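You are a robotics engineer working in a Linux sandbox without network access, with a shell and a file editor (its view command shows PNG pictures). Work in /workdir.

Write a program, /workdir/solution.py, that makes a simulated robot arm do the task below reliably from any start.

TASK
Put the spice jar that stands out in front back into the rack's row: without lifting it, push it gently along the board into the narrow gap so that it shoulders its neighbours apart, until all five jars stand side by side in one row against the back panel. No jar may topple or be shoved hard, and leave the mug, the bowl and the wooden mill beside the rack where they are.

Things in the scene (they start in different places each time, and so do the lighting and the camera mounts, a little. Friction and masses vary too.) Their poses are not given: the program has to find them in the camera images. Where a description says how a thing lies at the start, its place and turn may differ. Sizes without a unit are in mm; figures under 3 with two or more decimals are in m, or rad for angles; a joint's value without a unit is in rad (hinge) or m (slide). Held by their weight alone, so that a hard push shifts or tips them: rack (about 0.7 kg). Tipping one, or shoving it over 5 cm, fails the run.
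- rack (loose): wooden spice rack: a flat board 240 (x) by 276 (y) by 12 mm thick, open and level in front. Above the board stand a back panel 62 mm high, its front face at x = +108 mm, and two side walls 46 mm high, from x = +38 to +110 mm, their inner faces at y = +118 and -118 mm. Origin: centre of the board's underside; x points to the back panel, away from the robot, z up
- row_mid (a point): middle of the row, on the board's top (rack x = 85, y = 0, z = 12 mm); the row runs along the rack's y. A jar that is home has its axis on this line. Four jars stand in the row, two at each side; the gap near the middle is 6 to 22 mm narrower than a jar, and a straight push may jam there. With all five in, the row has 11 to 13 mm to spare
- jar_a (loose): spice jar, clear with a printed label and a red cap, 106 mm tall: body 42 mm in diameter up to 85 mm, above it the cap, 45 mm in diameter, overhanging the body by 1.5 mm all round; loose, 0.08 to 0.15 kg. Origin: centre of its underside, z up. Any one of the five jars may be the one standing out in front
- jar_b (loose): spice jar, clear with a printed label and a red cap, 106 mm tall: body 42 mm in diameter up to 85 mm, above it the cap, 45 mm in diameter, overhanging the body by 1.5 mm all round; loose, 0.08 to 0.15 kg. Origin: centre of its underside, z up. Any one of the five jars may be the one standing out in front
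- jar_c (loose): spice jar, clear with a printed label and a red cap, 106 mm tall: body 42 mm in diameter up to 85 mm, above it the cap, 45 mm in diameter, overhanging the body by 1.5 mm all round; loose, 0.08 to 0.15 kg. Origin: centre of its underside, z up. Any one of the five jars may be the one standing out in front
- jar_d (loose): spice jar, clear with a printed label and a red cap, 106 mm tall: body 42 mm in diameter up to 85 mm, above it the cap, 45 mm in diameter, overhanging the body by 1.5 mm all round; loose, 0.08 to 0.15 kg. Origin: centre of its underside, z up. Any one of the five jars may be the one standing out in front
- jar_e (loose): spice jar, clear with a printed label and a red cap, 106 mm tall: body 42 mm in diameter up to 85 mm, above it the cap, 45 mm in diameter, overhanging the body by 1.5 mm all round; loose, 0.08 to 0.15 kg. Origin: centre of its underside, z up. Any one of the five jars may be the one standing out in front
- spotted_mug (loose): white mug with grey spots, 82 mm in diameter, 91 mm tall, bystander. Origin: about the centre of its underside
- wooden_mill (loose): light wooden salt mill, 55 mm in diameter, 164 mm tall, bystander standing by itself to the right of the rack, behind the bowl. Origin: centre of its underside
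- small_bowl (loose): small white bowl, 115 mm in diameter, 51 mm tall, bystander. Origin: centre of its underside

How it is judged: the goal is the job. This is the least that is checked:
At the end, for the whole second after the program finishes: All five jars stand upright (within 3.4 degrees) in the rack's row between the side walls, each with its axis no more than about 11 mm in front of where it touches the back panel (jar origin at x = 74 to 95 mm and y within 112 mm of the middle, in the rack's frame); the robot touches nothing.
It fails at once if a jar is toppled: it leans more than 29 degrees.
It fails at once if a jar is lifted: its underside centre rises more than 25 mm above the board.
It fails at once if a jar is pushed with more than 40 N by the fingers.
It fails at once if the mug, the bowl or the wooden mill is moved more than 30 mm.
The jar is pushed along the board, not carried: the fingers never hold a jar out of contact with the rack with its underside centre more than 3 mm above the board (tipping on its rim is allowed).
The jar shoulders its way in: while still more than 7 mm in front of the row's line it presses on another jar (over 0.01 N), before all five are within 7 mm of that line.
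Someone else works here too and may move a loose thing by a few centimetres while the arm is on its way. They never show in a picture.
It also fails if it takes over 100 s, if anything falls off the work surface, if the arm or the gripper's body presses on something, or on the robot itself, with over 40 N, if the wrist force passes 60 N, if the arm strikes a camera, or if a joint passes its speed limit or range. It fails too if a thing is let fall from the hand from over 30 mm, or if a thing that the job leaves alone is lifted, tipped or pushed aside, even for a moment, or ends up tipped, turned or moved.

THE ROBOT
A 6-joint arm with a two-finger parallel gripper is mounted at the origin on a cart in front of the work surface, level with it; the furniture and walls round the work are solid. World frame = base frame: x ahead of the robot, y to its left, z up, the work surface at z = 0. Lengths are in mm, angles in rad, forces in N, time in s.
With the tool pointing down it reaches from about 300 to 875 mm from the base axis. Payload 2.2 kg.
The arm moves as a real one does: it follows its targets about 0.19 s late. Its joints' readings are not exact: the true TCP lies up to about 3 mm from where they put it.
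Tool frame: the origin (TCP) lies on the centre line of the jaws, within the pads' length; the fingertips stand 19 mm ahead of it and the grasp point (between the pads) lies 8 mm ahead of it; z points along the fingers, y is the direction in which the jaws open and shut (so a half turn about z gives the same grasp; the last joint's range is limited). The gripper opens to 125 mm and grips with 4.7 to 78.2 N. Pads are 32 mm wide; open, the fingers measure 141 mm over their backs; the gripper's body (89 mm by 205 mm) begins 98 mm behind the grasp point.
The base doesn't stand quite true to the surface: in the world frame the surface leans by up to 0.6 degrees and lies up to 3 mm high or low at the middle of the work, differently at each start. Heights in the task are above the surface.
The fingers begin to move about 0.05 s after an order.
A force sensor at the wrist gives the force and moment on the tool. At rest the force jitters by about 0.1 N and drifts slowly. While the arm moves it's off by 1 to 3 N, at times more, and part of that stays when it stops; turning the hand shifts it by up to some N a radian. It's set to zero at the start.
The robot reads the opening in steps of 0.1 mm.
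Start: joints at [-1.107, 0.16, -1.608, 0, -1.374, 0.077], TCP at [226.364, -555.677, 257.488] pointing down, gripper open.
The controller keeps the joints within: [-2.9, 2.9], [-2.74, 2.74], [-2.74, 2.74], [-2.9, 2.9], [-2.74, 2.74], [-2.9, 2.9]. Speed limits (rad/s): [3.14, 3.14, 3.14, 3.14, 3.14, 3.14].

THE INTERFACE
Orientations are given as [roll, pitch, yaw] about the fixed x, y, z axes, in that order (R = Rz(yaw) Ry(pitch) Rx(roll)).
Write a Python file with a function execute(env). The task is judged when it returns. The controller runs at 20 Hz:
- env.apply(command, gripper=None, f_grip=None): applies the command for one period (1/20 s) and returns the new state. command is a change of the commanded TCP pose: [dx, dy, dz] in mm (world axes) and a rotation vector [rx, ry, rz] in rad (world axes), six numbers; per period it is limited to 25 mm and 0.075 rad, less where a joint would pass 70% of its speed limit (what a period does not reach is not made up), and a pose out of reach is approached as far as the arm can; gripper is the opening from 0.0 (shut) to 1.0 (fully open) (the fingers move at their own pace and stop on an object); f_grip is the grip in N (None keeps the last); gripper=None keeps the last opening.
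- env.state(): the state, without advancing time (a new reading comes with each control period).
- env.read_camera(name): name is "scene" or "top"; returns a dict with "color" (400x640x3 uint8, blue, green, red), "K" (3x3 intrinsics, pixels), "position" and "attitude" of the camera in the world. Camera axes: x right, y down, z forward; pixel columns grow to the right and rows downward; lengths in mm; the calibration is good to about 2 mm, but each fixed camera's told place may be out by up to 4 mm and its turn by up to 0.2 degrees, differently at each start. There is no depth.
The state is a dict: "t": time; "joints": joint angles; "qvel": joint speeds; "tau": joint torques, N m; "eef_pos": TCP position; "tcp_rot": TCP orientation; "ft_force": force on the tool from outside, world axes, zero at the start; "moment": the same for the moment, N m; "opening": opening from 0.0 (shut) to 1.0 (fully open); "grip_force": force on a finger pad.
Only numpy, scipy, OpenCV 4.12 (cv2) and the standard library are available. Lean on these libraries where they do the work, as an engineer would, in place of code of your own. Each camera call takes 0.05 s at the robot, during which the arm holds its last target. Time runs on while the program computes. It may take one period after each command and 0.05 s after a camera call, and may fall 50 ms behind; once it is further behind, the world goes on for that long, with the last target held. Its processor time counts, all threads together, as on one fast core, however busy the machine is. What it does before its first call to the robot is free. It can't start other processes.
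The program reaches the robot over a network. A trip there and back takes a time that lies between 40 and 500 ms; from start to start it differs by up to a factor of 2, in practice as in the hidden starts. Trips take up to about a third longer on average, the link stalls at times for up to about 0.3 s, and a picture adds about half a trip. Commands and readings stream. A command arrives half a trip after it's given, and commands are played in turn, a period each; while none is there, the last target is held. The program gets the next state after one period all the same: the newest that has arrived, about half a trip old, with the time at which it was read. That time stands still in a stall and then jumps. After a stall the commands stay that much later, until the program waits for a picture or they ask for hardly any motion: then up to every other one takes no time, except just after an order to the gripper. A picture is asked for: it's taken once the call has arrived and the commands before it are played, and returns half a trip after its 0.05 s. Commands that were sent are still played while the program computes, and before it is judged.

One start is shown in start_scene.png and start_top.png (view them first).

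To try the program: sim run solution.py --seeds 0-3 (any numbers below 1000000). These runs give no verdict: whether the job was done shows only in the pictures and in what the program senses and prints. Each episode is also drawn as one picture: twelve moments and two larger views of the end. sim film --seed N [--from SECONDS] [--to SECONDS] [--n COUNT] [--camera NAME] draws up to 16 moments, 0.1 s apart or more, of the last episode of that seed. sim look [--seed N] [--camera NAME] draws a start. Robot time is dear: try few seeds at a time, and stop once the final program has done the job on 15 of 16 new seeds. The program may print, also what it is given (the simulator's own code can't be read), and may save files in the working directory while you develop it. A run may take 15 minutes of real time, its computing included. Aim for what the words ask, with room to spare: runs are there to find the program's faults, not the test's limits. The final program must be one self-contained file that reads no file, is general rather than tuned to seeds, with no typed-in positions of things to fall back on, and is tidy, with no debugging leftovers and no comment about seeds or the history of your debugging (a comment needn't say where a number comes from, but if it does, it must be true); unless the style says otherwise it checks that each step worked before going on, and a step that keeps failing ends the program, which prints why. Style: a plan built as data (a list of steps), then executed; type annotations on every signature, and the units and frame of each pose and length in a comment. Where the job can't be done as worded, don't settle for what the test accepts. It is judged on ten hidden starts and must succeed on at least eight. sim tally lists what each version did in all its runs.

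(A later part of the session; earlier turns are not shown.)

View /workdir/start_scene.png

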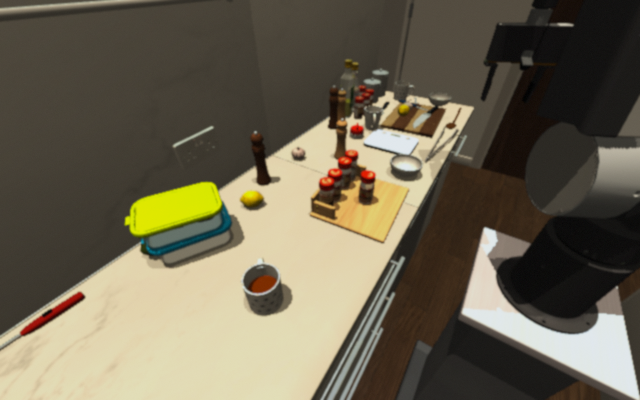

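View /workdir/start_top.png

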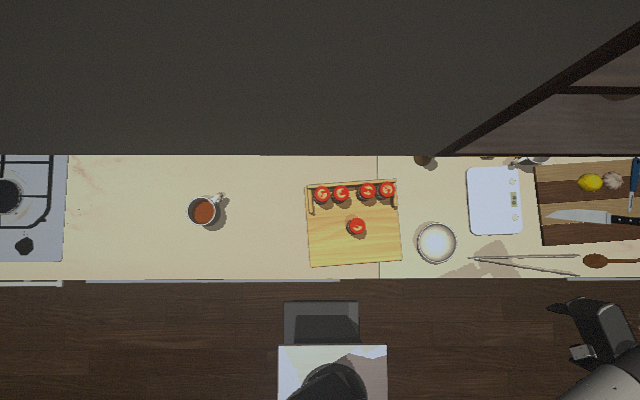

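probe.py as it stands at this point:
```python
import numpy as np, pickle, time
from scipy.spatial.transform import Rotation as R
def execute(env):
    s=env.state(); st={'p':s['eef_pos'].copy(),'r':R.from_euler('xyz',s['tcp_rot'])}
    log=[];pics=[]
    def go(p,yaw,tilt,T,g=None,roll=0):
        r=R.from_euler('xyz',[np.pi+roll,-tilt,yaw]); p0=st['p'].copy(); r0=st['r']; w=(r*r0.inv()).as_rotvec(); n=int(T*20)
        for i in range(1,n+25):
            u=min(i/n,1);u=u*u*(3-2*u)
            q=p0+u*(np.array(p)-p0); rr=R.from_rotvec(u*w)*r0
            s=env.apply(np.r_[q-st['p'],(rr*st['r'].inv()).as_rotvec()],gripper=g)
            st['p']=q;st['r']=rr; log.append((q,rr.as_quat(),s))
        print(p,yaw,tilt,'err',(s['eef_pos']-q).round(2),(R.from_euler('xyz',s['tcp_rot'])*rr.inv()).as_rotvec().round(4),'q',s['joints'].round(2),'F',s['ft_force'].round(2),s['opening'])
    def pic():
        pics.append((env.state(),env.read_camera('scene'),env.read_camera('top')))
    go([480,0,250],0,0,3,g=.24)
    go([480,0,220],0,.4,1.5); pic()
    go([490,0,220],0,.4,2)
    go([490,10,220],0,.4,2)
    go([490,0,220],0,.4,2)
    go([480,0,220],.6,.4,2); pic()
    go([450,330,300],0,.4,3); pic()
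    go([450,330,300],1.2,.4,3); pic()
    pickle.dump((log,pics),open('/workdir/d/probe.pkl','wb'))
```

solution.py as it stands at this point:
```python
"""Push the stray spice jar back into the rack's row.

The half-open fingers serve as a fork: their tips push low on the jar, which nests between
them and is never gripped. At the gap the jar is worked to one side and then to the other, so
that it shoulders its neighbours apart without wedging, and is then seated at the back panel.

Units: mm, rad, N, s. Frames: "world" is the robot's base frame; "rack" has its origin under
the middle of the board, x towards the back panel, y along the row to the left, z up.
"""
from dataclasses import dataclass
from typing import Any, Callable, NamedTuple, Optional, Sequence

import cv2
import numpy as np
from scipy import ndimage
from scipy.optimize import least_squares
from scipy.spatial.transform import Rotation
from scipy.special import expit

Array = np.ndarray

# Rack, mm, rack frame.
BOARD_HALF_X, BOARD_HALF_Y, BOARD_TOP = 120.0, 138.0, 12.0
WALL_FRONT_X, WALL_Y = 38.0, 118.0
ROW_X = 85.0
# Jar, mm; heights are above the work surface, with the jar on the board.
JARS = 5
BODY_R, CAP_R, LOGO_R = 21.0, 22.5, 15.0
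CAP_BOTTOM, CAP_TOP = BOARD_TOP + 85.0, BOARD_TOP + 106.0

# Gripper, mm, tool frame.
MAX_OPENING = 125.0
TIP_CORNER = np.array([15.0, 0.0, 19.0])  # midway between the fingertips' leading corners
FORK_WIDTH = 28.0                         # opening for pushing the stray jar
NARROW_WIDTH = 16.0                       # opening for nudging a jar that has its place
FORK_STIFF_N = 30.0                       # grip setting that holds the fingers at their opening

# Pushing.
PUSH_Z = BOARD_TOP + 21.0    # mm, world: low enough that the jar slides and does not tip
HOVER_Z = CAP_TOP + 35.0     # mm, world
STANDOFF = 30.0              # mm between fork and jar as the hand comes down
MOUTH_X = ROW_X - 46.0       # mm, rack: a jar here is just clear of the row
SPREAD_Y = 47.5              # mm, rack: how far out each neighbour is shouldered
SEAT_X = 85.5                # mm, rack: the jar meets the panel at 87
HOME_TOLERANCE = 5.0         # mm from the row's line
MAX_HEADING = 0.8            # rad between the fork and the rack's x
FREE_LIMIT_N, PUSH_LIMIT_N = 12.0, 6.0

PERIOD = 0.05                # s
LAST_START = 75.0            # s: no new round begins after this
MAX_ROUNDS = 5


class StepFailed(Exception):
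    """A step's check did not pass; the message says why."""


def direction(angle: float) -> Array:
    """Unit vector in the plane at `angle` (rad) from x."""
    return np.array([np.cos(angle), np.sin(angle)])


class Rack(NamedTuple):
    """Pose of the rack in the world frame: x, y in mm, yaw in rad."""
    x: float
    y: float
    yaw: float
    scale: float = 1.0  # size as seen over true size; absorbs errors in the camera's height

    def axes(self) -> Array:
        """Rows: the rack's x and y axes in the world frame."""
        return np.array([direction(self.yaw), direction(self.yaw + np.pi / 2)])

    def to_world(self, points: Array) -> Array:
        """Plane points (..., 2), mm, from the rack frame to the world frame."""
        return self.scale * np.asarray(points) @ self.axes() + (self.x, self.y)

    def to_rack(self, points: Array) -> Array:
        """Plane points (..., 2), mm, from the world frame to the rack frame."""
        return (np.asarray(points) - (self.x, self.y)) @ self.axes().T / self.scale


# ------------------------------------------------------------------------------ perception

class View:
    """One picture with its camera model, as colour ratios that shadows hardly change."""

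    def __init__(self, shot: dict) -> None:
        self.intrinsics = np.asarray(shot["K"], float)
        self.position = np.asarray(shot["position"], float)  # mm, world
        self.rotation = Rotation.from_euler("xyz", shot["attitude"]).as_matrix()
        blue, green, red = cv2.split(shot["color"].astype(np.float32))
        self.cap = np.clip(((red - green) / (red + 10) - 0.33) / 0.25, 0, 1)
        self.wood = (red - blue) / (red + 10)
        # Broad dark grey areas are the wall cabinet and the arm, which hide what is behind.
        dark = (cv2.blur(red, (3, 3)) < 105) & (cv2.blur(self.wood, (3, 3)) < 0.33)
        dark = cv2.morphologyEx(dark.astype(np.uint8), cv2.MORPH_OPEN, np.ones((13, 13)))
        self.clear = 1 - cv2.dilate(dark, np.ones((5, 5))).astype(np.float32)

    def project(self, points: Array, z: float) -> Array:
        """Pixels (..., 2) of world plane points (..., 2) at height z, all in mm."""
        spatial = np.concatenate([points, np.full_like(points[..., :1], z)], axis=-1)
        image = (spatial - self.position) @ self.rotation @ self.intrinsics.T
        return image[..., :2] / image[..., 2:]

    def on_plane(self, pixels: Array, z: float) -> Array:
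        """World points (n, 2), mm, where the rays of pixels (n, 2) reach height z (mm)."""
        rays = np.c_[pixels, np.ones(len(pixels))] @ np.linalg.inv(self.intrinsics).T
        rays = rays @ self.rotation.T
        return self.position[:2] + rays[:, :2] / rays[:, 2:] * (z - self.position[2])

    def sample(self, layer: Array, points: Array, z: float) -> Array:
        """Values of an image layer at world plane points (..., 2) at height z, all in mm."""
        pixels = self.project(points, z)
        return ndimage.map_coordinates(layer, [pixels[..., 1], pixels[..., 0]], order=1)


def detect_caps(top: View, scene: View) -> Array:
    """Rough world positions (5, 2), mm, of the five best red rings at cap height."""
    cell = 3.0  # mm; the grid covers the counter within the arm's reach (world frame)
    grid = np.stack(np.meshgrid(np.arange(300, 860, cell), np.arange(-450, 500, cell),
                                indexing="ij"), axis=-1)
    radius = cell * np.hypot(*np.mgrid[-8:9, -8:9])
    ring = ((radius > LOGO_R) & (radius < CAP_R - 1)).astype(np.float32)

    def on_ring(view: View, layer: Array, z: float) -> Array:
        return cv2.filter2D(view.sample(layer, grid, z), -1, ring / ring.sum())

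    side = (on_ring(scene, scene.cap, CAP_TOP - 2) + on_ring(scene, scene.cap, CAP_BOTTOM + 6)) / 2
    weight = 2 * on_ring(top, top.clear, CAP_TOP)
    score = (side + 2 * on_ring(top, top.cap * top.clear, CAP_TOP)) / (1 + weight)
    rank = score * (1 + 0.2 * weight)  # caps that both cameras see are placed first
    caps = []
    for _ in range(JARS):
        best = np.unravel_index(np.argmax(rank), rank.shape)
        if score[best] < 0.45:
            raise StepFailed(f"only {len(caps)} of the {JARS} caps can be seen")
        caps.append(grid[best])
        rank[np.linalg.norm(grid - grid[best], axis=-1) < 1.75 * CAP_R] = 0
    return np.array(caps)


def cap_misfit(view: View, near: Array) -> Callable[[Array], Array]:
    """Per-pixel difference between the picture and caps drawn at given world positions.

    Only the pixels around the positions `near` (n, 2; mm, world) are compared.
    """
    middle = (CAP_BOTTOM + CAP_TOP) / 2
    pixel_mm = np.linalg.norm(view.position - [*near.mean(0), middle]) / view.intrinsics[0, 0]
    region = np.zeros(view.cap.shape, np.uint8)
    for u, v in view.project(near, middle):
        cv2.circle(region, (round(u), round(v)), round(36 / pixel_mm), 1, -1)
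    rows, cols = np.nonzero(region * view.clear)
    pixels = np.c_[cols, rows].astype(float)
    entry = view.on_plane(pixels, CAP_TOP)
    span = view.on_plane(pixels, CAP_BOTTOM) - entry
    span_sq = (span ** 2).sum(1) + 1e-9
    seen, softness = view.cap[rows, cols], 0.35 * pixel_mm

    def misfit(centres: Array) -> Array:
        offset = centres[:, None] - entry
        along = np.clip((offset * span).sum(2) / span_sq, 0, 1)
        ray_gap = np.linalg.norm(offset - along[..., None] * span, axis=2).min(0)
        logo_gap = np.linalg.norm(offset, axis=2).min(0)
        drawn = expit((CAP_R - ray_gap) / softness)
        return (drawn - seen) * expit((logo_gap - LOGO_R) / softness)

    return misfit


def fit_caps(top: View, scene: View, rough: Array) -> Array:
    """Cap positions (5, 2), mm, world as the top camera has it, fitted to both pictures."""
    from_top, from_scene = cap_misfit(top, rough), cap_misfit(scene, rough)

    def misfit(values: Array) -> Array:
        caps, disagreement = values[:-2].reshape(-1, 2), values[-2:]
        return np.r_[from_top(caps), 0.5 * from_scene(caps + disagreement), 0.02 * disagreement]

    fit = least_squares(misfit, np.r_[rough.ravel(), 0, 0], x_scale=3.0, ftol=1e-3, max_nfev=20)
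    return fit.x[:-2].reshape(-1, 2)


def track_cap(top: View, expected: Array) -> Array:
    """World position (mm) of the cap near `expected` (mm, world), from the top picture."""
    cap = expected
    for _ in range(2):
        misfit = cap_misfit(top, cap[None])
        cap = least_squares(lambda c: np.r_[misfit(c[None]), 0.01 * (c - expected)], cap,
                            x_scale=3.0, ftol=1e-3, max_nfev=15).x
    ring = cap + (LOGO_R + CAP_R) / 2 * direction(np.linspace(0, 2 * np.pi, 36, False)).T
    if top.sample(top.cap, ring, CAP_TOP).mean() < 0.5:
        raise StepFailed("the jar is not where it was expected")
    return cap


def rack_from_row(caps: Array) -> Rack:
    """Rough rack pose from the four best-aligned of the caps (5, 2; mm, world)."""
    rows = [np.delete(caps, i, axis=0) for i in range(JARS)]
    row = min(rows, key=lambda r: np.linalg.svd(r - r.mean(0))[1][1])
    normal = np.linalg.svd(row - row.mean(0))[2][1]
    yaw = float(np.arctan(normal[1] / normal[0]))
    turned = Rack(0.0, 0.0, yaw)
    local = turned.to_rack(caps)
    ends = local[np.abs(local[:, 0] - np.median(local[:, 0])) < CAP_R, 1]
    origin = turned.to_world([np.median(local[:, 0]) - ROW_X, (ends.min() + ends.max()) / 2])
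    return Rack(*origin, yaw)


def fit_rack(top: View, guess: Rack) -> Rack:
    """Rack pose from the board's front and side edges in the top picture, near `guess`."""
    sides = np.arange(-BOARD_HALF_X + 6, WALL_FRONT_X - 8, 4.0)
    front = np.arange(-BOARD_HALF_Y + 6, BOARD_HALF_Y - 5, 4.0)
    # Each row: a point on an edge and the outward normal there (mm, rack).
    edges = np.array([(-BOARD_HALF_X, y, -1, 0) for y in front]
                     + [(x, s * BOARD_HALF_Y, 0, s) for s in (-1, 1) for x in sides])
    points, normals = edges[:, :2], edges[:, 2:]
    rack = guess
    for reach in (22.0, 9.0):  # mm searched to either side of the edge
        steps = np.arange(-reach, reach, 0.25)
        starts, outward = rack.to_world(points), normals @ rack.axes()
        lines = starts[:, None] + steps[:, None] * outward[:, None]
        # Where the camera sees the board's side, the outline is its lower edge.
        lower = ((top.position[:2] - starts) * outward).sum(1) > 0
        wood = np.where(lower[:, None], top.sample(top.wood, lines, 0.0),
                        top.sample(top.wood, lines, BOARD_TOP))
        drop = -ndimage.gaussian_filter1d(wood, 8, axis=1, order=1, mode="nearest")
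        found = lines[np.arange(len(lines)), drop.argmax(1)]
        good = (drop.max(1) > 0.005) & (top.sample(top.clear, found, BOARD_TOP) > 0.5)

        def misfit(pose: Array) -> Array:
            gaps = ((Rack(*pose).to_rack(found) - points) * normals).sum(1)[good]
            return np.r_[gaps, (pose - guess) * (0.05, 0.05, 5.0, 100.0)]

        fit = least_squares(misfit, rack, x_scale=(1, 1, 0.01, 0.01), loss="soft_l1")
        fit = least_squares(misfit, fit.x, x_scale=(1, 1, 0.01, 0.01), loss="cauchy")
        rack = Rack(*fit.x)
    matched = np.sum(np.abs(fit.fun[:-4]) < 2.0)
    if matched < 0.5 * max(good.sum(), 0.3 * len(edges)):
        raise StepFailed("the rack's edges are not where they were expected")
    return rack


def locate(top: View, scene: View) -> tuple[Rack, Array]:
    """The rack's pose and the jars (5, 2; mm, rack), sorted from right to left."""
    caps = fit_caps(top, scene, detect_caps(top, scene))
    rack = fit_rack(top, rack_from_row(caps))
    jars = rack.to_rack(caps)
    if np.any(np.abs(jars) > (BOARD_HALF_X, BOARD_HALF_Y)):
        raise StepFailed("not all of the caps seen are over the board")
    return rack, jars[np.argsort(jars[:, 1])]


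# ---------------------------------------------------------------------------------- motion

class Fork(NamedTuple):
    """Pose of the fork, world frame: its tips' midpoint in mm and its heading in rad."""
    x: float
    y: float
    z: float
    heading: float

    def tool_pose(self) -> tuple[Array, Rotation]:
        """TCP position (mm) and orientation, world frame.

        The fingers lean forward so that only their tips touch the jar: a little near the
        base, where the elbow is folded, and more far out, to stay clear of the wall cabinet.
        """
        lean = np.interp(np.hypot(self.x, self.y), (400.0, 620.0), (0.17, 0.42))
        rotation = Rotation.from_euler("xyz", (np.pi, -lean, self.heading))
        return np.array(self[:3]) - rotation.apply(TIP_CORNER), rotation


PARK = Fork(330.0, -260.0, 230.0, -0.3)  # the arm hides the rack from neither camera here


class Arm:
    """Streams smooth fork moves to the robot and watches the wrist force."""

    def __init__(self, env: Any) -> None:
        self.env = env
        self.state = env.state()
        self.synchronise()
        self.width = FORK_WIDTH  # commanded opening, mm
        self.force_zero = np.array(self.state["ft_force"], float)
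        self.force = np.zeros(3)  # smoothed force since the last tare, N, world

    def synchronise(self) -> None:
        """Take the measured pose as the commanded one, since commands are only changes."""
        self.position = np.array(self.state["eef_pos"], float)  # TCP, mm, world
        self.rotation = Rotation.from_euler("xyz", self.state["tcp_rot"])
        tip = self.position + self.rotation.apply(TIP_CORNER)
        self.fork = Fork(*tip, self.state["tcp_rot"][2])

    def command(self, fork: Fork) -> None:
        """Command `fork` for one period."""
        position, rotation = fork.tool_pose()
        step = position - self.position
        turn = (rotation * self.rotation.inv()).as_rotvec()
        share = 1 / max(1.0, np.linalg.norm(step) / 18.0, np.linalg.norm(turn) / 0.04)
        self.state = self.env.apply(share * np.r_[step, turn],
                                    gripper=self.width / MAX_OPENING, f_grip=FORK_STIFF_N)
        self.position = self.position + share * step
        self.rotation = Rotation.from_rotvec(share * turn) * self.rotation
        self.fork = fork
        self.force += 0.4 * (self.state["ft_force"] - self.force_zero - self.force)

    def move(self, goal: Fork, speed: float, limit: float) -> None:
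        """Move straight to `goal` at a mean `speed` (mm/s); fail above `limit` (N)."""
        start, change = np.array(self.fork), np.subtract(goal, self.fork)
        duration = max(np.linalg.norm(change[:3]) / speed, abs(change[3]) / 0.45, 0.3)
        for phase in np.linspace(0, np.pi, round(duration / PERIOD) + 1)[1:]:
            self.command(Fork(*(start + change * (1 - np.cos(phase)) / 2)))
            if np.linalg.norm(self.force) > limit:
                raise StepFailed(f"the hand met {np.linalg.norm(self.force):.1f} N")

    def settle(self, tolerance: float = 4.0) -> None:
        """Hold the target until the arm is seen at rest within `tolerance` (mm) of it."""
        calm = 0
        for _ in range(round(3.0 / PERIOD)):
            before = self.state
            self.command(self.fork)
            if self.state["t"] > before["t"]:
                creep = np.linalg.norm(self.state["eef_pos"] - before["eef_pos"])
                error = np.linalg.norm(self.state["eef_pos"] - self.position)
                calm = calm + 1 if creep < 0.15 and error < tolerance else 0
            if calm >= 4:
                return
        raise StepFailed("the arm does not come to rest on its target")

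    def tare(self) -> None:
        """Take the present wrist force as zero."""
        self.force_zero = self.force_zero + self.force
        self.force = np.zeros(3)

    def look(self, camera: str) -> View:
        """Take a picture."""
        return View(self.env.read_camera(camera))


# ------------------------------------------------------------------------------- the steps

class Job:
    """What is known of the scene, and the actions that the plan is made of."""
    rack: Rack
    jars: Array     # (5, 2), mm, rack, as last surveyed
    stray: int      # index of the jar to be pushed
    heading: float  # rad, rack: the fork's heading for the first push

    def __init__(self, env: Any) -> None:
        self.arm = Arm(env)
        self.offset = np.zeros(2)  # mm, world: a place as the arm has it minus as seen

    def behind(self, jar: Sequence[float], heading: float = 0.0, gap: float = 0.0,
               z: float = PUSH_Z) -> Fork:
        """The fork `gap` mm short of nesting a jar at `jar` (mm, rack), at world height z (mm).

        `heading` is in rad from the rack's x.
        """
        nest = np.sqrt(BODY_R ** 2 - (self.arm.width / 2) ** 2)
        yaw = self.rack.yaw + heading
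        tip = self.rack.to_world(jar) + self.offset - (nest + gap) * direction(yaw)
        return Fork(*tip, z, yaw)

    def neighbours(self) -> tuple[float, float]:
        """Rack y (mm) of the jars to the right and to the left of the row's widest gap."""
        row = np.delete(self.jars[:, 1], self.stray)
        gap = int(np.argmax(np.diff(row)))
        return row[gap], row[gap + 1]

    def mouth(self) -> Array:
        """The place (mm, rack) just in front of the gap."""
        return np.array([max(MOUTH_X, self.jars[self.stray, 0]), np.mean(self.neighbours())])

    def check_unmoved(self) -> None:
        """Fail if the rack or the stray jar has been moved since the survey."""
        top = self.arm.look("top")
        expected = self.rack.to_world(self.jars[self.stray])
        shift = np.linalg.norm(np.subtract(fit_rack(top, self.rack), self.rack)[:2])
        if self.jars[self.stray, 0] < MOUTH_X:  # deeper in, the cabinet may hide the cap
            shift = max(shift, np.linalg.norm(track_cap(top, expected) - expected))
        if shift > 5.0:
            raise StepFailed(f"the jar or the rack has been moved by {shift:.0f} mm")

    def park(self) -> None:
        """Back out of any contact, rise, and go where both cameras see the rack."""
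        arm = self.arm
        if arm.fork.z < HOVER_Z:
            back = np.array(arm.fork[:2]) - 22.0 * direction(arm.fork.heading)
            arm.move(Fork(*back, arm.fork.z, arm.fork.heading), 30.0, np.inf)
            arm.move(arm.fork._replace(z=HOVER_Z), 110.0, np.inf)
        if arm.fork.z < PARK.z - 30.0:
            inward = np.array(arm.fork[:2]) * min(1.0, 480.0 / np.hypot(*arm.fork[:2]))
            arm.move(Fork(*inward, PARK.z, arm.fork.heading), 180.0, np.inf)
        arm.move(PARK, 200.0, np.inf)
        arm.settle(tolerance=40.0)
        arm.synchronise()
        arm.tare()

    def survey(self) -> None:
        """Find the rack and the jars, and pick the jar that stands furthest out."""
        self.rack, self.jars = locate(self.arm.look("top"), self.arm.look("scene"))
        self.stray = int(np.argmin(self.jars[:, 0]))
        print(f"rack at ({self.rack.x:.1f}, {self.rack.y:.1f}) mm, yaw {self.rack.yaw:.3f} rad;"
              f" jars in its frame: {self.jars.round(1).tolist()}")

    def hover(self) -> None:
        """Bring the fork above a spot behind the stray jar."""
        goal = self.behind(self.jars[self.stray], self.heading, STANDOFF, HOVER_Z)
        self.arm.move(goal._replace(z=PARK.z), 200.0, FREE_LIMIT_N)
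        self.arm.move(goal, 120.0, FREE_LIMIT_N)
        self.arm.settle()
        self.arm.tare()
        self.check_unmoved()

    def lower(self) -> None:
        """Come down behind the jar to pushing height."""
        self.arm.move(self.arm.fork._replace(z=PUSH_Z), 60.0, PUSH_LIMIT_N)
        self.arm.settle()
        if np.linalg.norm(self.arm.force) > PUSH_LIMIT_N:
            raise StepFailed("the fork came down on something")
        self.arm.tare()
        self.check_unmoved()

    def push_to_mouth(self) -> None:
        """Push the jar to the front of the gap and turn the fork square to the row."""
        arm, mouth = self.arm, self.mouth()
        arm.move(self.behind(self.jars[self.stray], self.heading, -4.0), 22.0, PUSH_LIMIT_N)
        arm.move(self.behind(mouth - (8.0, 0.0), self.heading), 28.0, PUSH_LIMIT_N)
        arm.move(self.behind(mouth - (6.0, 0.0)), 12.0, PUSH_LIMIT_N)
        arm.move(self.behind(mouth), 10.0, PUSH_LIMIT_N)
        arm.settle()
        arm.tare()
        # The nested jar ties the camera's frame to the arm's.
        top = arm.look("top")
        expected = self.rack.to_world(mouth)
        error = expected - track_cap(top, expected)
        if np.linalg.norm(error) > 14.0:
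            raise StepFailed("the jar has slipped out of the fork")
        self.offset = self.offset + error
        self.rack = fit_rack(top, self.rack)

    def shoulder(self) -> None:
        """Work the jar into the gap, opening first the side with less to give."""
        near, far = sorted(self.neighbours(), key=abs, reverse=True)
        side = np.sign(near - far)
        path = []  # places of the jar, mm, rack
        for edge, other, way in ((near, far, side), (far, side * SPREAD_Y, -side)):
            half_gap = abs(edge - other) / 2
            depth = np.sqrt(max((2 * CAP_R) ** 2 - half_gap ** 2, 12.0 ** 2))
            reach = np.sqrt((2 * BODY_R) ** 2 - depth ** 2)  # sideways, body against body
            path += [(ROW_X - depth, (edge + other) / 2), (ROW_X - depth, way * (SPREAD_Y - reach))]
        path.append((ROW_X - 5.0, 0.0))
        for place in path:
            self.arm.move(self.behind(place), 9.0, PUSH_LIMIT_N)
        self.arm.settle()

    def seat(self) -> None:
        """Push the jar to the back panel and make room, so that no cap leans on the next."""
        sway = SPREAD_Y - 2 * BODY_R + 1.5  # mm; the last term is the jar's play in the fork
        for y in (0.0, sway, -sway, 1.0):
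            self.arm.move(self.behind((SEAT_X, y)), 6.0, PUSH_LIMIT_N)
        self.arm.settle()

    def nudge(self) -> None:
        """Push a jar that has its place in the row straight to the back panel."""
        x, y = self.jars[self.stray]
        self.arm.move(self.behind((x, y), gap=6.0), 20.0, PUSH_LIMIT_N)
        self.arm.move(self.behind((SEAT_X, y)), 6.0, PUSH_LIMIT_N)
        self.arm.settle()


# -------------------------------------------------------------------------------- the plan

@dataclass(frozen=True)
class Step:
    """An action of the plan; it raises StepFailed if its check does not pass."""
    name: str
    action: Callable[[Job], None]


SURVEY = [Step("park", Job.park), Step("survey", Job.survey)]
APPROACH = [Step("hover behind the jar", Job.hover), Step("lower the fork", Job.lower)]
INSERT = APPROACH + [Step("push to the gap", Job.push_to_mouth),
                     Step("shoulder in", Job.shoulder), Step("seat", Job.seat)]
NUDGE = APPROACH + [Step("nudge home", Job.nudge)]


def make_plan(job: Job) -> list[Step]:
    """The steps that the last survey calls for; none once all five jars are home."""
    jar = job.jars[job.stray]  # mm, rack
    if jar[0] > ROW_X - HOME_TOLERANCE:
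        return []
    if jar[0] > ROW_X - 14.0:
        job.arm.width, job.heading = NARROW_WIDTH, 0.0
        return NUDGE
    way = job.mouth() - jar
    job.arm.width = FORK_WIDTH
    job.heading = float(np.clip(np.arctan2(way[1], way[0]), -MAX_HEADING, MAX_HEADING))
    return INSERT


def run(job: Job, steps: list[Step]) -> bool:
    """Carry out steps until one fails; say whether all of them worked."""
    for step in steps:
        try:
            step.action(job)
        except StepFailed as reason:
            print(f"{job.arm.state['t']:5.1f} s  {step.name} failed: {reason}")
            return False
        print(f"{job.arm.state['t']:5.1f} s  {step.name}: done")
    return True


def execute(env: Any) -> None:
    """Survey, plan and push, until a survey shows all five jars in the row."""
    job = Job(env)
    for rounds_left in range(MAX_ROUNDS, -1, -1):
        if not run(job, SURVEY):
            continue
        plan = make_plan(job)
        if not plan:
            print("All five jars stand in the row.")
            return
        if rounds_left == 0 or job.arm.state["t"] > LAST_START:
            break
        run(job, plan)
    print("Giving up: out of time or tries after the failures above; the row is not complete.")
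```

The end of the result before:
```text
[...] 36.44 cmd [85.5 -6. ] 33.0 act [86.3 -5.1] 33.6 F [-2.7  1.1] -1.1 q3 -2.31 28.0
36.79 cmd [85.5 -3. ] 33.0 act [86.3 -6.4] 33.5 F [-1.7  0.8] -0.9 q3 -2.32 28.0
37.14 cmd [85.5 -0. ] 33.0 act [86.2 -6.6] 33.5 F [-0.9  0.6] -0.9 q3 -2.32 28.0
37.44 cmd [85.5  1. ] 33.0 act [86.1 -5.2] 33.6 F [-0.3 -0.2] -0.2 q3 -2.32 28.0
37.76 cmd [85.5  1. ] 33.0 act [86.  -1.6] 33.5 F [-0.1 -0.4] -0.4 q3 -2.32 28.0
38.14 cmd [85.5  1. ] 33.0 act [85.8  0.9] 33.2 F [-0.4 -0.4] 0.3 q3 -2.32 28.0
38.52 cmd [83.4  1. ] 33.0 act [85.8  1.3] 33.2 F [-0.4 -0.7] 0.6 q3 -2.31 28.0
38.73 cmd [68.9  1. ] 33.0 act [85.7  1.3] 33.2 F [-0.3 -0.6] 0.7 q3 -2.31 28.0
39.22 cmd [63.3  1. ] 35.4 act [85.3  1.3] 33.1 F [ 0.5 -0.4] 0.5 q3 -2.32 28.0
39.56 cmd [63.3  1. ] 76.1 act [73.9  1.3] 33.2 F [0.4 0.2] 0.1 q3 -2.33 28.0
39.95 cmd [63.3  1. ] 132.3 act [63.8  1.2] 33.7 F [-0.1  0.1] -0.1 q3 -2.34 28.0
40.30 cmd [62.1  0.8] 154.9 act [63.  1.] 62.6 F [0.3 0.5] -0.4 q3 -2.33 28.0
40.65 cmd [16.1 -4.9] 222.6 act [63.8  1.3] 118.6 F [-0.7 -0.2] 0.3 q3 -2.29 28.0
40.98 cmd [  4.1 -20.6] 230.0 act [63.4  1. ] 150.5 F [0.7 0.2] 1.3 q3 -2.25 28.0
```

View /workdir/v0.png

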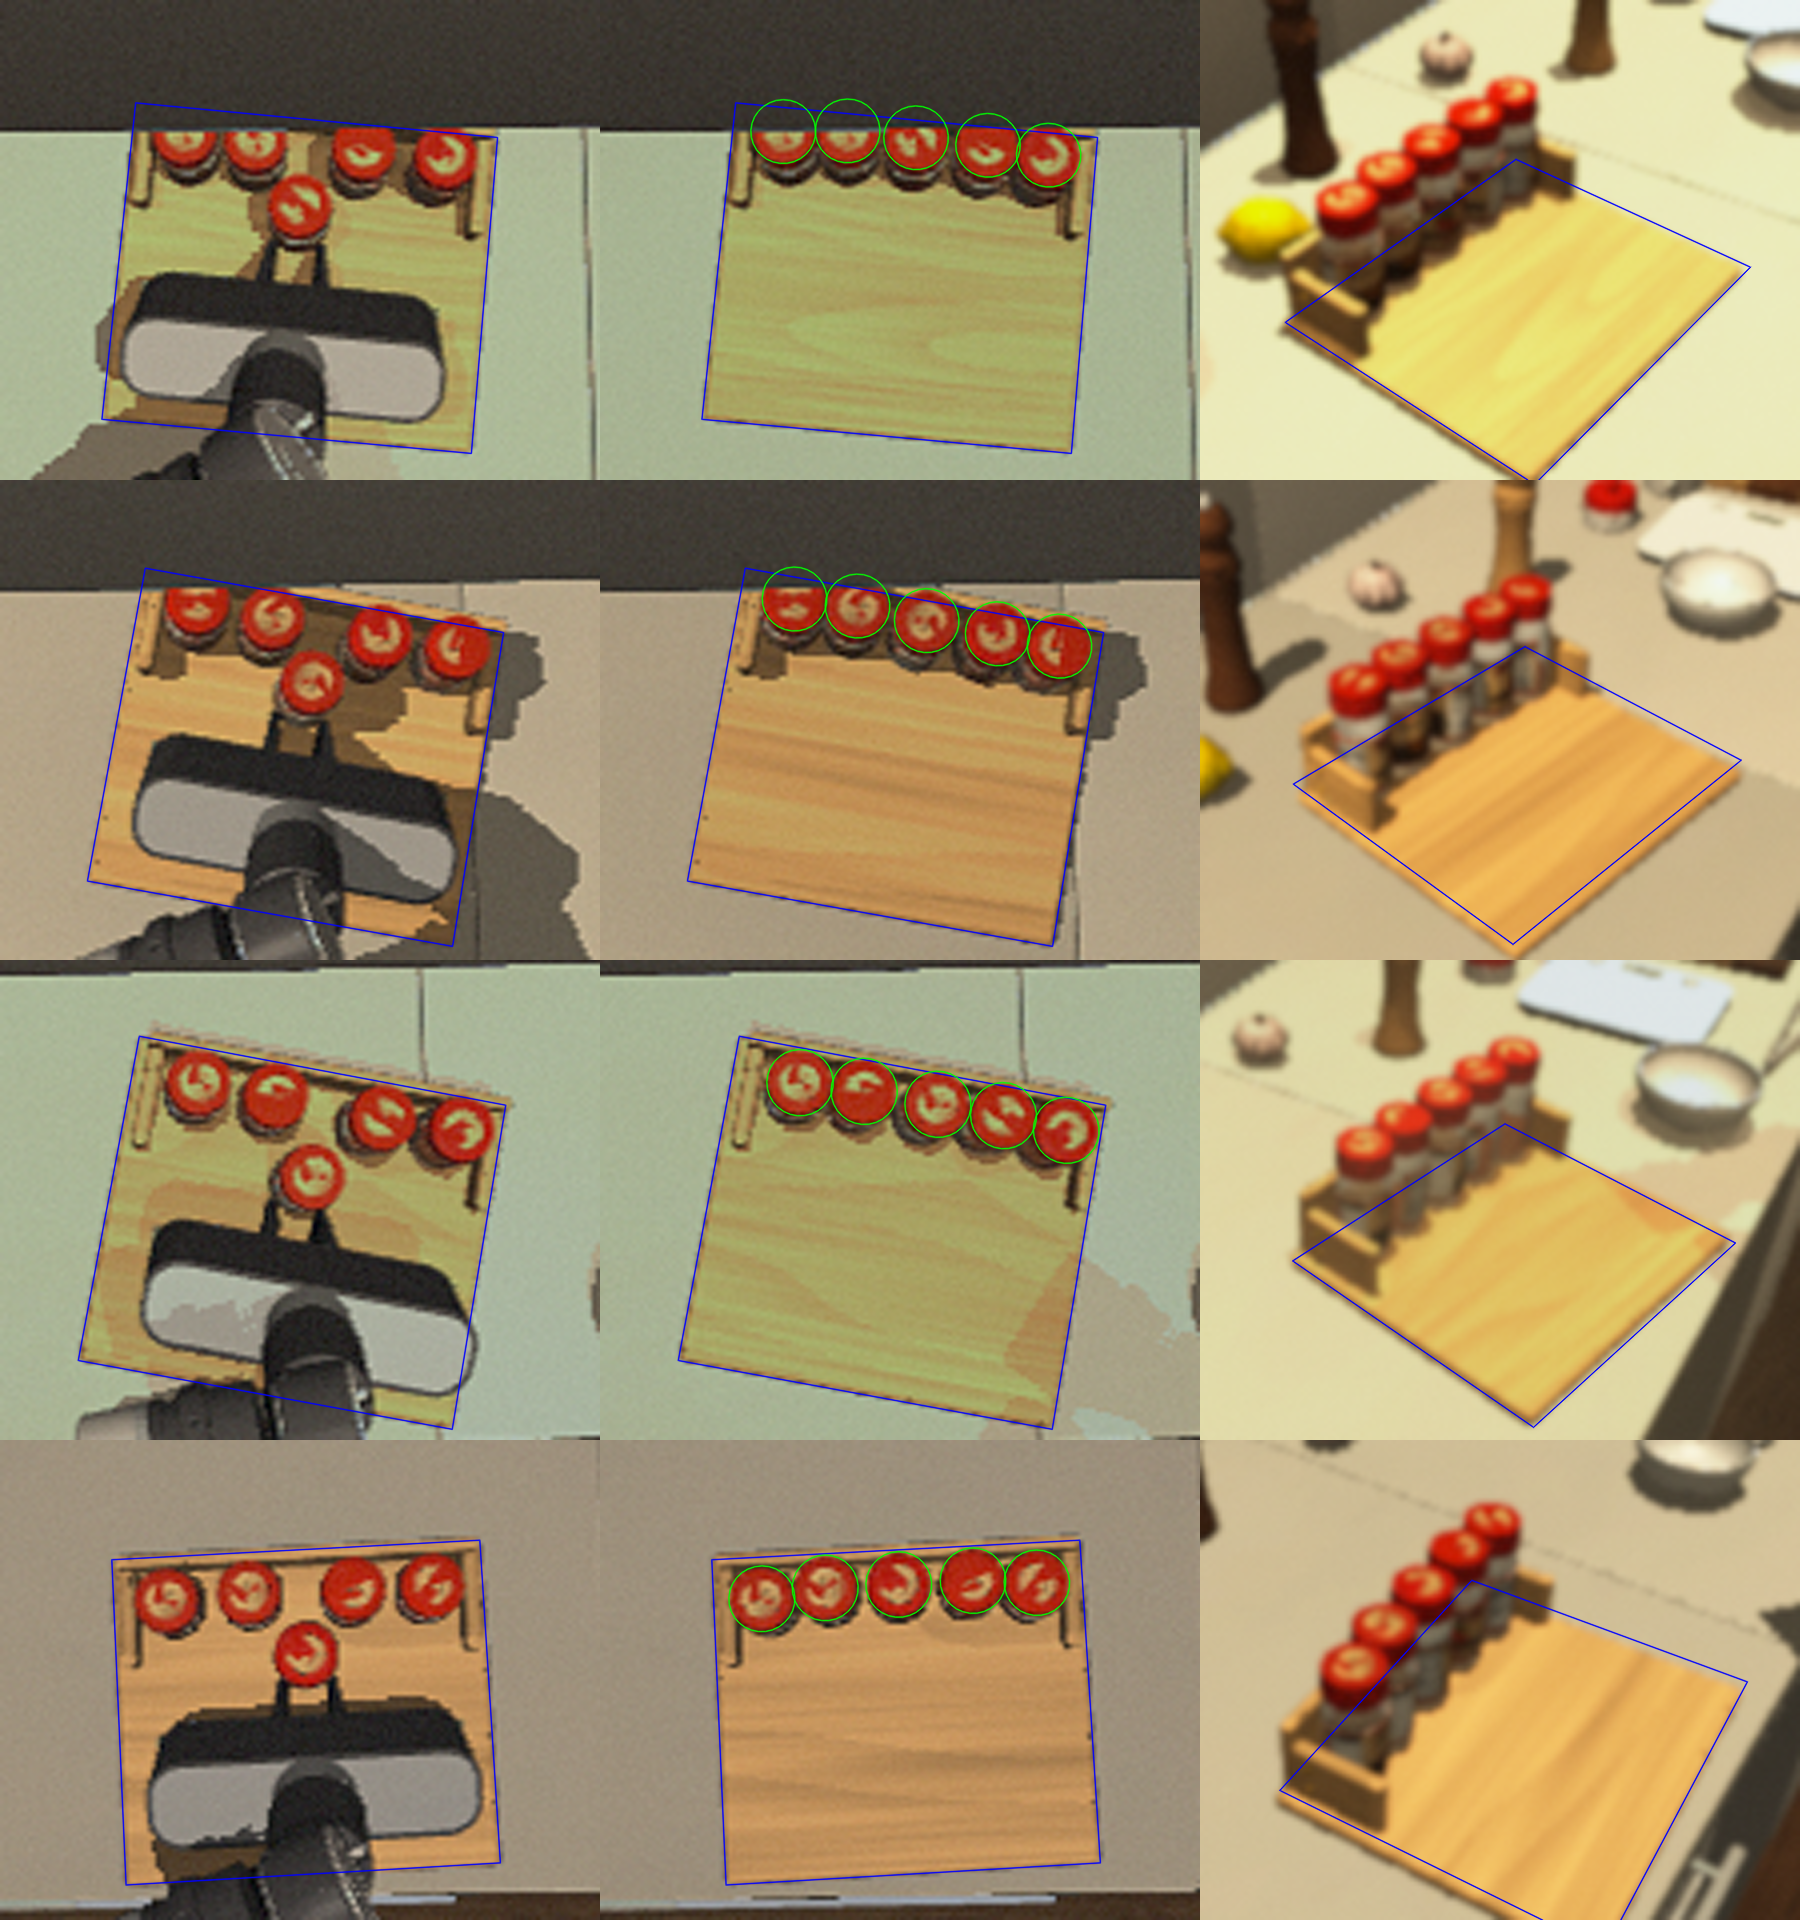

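```bash
cd /workdir; python3 - <<'E'
s=open('solution.py').read()
def rep(a,b):
    global s
    assert s.count(a)==1,a
    s=s.replace(a,b)
rep("SEAT_X = 85.5 ","SEAT_X = 84.0 ")
rep("MAX_HEADING = 0.8 ","MAX_HEADING = 1.0 ")
rep("FREE_LIMIT_N, PUSH_LIMIT_N = 12.0, 6.0\n","""MOVED_TOLERANCE = 5.0        # mm by which a thing may shift before the plan is made anew
# Wrist forces, N, that end a step: in transit, while pushing, and in the gap.
FREE_LIMIT_N, PUSH_LIMIT_N, JAM_LIMIT_N = 12.0, 7.0, 3.5
""")
rep("""LAST_START = 75.0            # s: no new round begins after this
MAX_ROUNDS = 5""","""LAST_PLAN = 68.0             # s: no new plan is begun after this
LAST_SURVEY = 88.0           # s: nor a new survey after this
MAX_ROUNDS = 6""")
rep("np.interp(np.hypot(self.x, self.y), (400.0, 620.0), (0.17, 0.42))","np.interp(self.x, (480.0, 650.0), (0.17, 0.42))  # mm, world -> rad")
rep('''        misfit = cap_misfit(top, cap[None])
        cap = least_squares(lambda c: np.r_[misfit(c[None]), 0.01 * (c - expected)], cap,
                            x_scale=3.0, ftol=1e-3, max_nfev=15).x
''','''        from_top = cap_misfit(top, cap[None])

        def misfit(centre: Array) -> Array:
            return np.r_[from_top(centre[None]), 0.01 * (centre - expected)]

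        cap = least_squares(misfit, cap, x_scale=3.0, ftol=1e-3, max_nfev=15).x
''')
rep('''    row = min(rows, key=lambda r: np.linalg.svd(r - r.mean(0))[1][1])
''','''    row = rows[np.argmin([np.linalg.svd(r - r.mean(0))[1][1] for r in rows])]
''')
rep('''        return View(self.env.read_camera(camera))''','''        shot = self.env.read_camera(camera)
        self.state = self.env.state()
        return View(shot)''')
rep("np.array([max(MOUTH_X, self.jars[self.stray, 0]), np.mean","np.array([MOUTH_X, np.mean")
rep('''        top = self.arm.look("top")
        expected = self.rack.to_world(self.jars[self.stray])
        shift = np.linalg.norm(np.subtract(fit_rack(top, self.rack), self.rack)[:2])
        if self.jars[self.stray, 0] < MOUTH_X:  # deeper in, the cabinet may hide the cap
            shift = max(shift, np.linalg.norm(track_cap(top, expected) - expected))
        if shift > 5.0:
            raise StepFailed(f"the jar or the rack has been moved by {shift:.0f} mm")

    def park(self) -> None:
        """Back out of any contact, rise, and go where both cameras see the rack."""
        arm = self.arm
        if arm.fork.z < HOVER_Z:
            back = np.array(arm.fork[:2]) - 22.0 * direction(arm.fork.heading)
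            arm.move(Fork(*back, arm.fork.z, arm.fork.heading), 30.0, np.inf)
            arm.move(arm.fork._replace(z=HOVER_Z), 110.0, np.inf)
''','''        top = self.arm.look("top")
        self.check_rack(top)
        if self.jars[self.stray, 0] < MOUTH_X:  # deeper in, the cabinet may hide the cap
            expected = self.rack.to_world(self.jars[self.stray])
            shift = np.linalg.norm(track_cap(top, expected) - expected)
            if shift > MOVED_TOLERANCE:
                raise StepFailed(f"the jar has moved by {shift:.0f} mm")

    def withdraw(self) -> None:
        """If the fork is down, back it out of any contact and raise it above the caps."""
        arm = self.arm
        if arm.fork.z < HOVER_Z - 1.0:
            back = np.array(arm.fork[:2]) - 22.0 * direction(arm.fork.heading)
            arm.move(Fork(*back, arm.fork.z, arm.fork.heading), 30.0, np.inf)
            arm.move(arm.fork._replace(z=HOVER_Z), 110.0, np.inf)

    def park(self) -> None:
        """Go from above the caps to where both cameras see the rack."""
        arm = self.arm
''')
rep('''    def check_unmoved(self)''','''    def check_rack(self, top: View) -> None:
        """Fail if the picture shows that the rack has moved."""
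        row_mid = np.array([ROW_X, 0.0])  # mm, rack
        seen = fit_rack(top, self.rack)
        shift = np.linalg.norm(seen.to_world(row_mid) - self.rack.to_world(row_mid))
        if shift > MOVED_TOLERANCE:
            raise StepFailed(f"the rack has moved by {shift:.0f} mm")

    def check_unmoved(self)''')
rep('''        self.offset = self.offset + error
        self.rack = fit_rack(top, self.rack)
''','''        self.check_rack(top)
        self.offset = self.offset + error
''')
rep('''            self.arm.move(self.behind(place), 9.0, PUSH_LIMIT_N)
        self.arm.settle()
''','''            self.arm.move(self.behind(place), 9.0, JAM_LIMIT_N)
        self.arm.settle()
        self.check_rack(self.arm.look("top"))  # a jammed jar would have shoved it
''')
rep("2 * BODY_R + 1.5  # mm; the last term is the jar's play in the fork","2 * BODY_R + 2.0  # mm; the last term is the jar's play in the fork")
rep("for y in (0.0, sway, -sway, 1.0):","for y in (0.0, sway, -sway, 2.0):  # mm, rack")
rep('''NUDGE = APPROACH''','''RESUME = APPROACH + ENTER
NUDGE = APPROACH''')
rep('''INSERT = APPROACH + [Step("push to the gap", Job.push_to_mouth),
                     Step("shoulder in", Job.shoulder), Step("seat", Job.seat)]
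''','''ENTER = [Step("shoulder in", Job.shoulder), Step("seat", Job.seat)]
INSERT = APPROACH + [Step("push to the gap", Job.push_to_mouth)] + ENTER
''')
rep('''    if jar[0] > ROW_X - 14.0:
        job.arm.width, job.heading = NARROW_WIDTH, 0.0
        return NUDGE
    way = job.mouth() - jar
    job.arm.width = FORK_WIDTH
''','''    job.arm.width, job.heading = FORK_WIDTH, 0.0
    if jar[0] > ROW_X - 14.0:
        job.arm.width = NARROW_WIDTH
        return NUDGE
    way = job.mouth() - jar
    if way[0] < 8.0 and abs(way[1]) < 12.0:
        return RESUME
''')
rep('''    for rounds_left in range(MAX_ROUNDS, -1, -1):
        if not run(job, SURVEY):
            continue
''','''    for rounds_left in reversed(range(MAX_ROUNDS)):
        if job.arm.state["t"] > LAST_SURVEY:
            break
        if not run(job, SURVEY):
            continue
''')
rep('''LAST_START:
            break
        run(job, plan)
    print("Giving up: out of time or tries after the failures above; the row is not complete.")''','''LAST_PLAN:
            break
        run(job, plan)
        job.withdraw()
    print("Stopping: out of time or tries after the steps above, with no complete row seen.")''')
open('solution.py','w').write(s)
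E
cat > t3.py <<'E'
import pickle,glob,numpy as np,solution as S
for f in sorted(glob.glob('d/r_*.pkl')):
    log,pics=pickle.load(open(f,'rb'))
    for i in range(len(pics)-1):
        if pics[i+1][1]!='scene':continue
        t,s=pics[i][2],pics[i+1][2];sc=S.View(s);top=S.View(t);r0,j0=S.locate(top,sc);o=[]
        for cut in (-5,-15,-25,-40):
            c=dict(t);im=t['color'].copy()
            v=int(top.project(r0.to_world(np.array([85.,0]))+(cut,0),118)[1]);im[:v]=65;c['color']=im
            try:
                r,j=S.locate(S.View(c),sc);o.append(np.abs(j-j0).max(0).round(1).tolist())
            except S.StepFailed as e:o.append(str(e))
        print(f[-10:],i,o)
E
OMP_NUM_THREADS=1 python3 t3.py
python3 - <<'E'
import pickle,cv2,numpy as np,solution as S
from scipy.spatial.transform import Rotation as R
log,pics=pickle.load(open('d/probe.pkl','rb'));ims=[]
for s,c,t in pics[:3]:
    v=S.View(c);Rm=R.from_euler('xyz',s['tcp_rot']).as_matrix();im=cv2.resize(c['color'],None,fx=5,fy=5,interpolation=cv2.INTER_CUBIC)
    pr=lambda p:tuple(((v.project((s['eef_pos']+Rm@p)[:2],(s['eef_pos']+Rm@p)[2])+.5)*5).astype(int))
    for x in(-45,-65):
        for z,col in((-60,(0,0,255)),(-85,(0,255,0))): cv2.line(im,pr([x,-21,z]),pr([x,21,z]),col,2)
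    u,w=pr([0,0,-60]);ims.append(im[max(w-300,0):w+300,u-250:u+350])
cv2.imwrite('v0.png',np.hstack(ims))
E
```

View /workdir/v0.png

```text
561344.pkl 0 ['not all of the caps seen are over the board', "the rack's edges are not where they were expected", "the rack's edges are not where they were expected", "the rack's edges are not where they were expected"]
561344.pkl 5 ['not all of the caps seen are over the board', 'not all of the caps seen are over the board', 'not all of the caps seen are over the board', 'not all of the caps seen are over the board']
306469.pkl 0 [[0.2, 0.3], [0.2, 1.0], 'not all of the caps seen are over the board', "the rack's edges are not where they were expected"]
306469.pkl 5 [[0.2, 0.2], [0.5, 1.0], 'not all of the caps seen are over the board', 'not all of the caps seen are over the board']
035859.pkl 0 [[0.8, 1.9], 'not all of the caps seen are over the board', "the rack's edges are not where they were expected", "the rack's edges are not where they were expected"]
035859.pkl 5 [[0.9, 2.3], 'not all of the caps seen are over the board', 'not all of the caps seen are over the board', 'not all of the caps seen are over the board']
848481.pkl 0 ["the rack's edges are not where they were expected", "the rack's edges are not where they were expected", "the rack's edges are not where they were expected", "the rack's edges are not where they were expected"]
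848481.pkl 5 ['not all of the caps seen are over the board', 'not all of the caps seen are over the board', 'not all of the caps seen are over the board', 'not all of the caps seen are over the board']
145730.pkl 0 ['not all of the caps seen are over the board', 'not all of the caps seen are over the board', "the rack's edges are not where they were expected", "the rack's edges are not where they were expected"]
145730.pkl 5 ['not all of the caps seen are over the board', 'not all of the caps seen are over the board', 'not all of the caps seen are over the board', 'not all of the caps seen are over the board']
```

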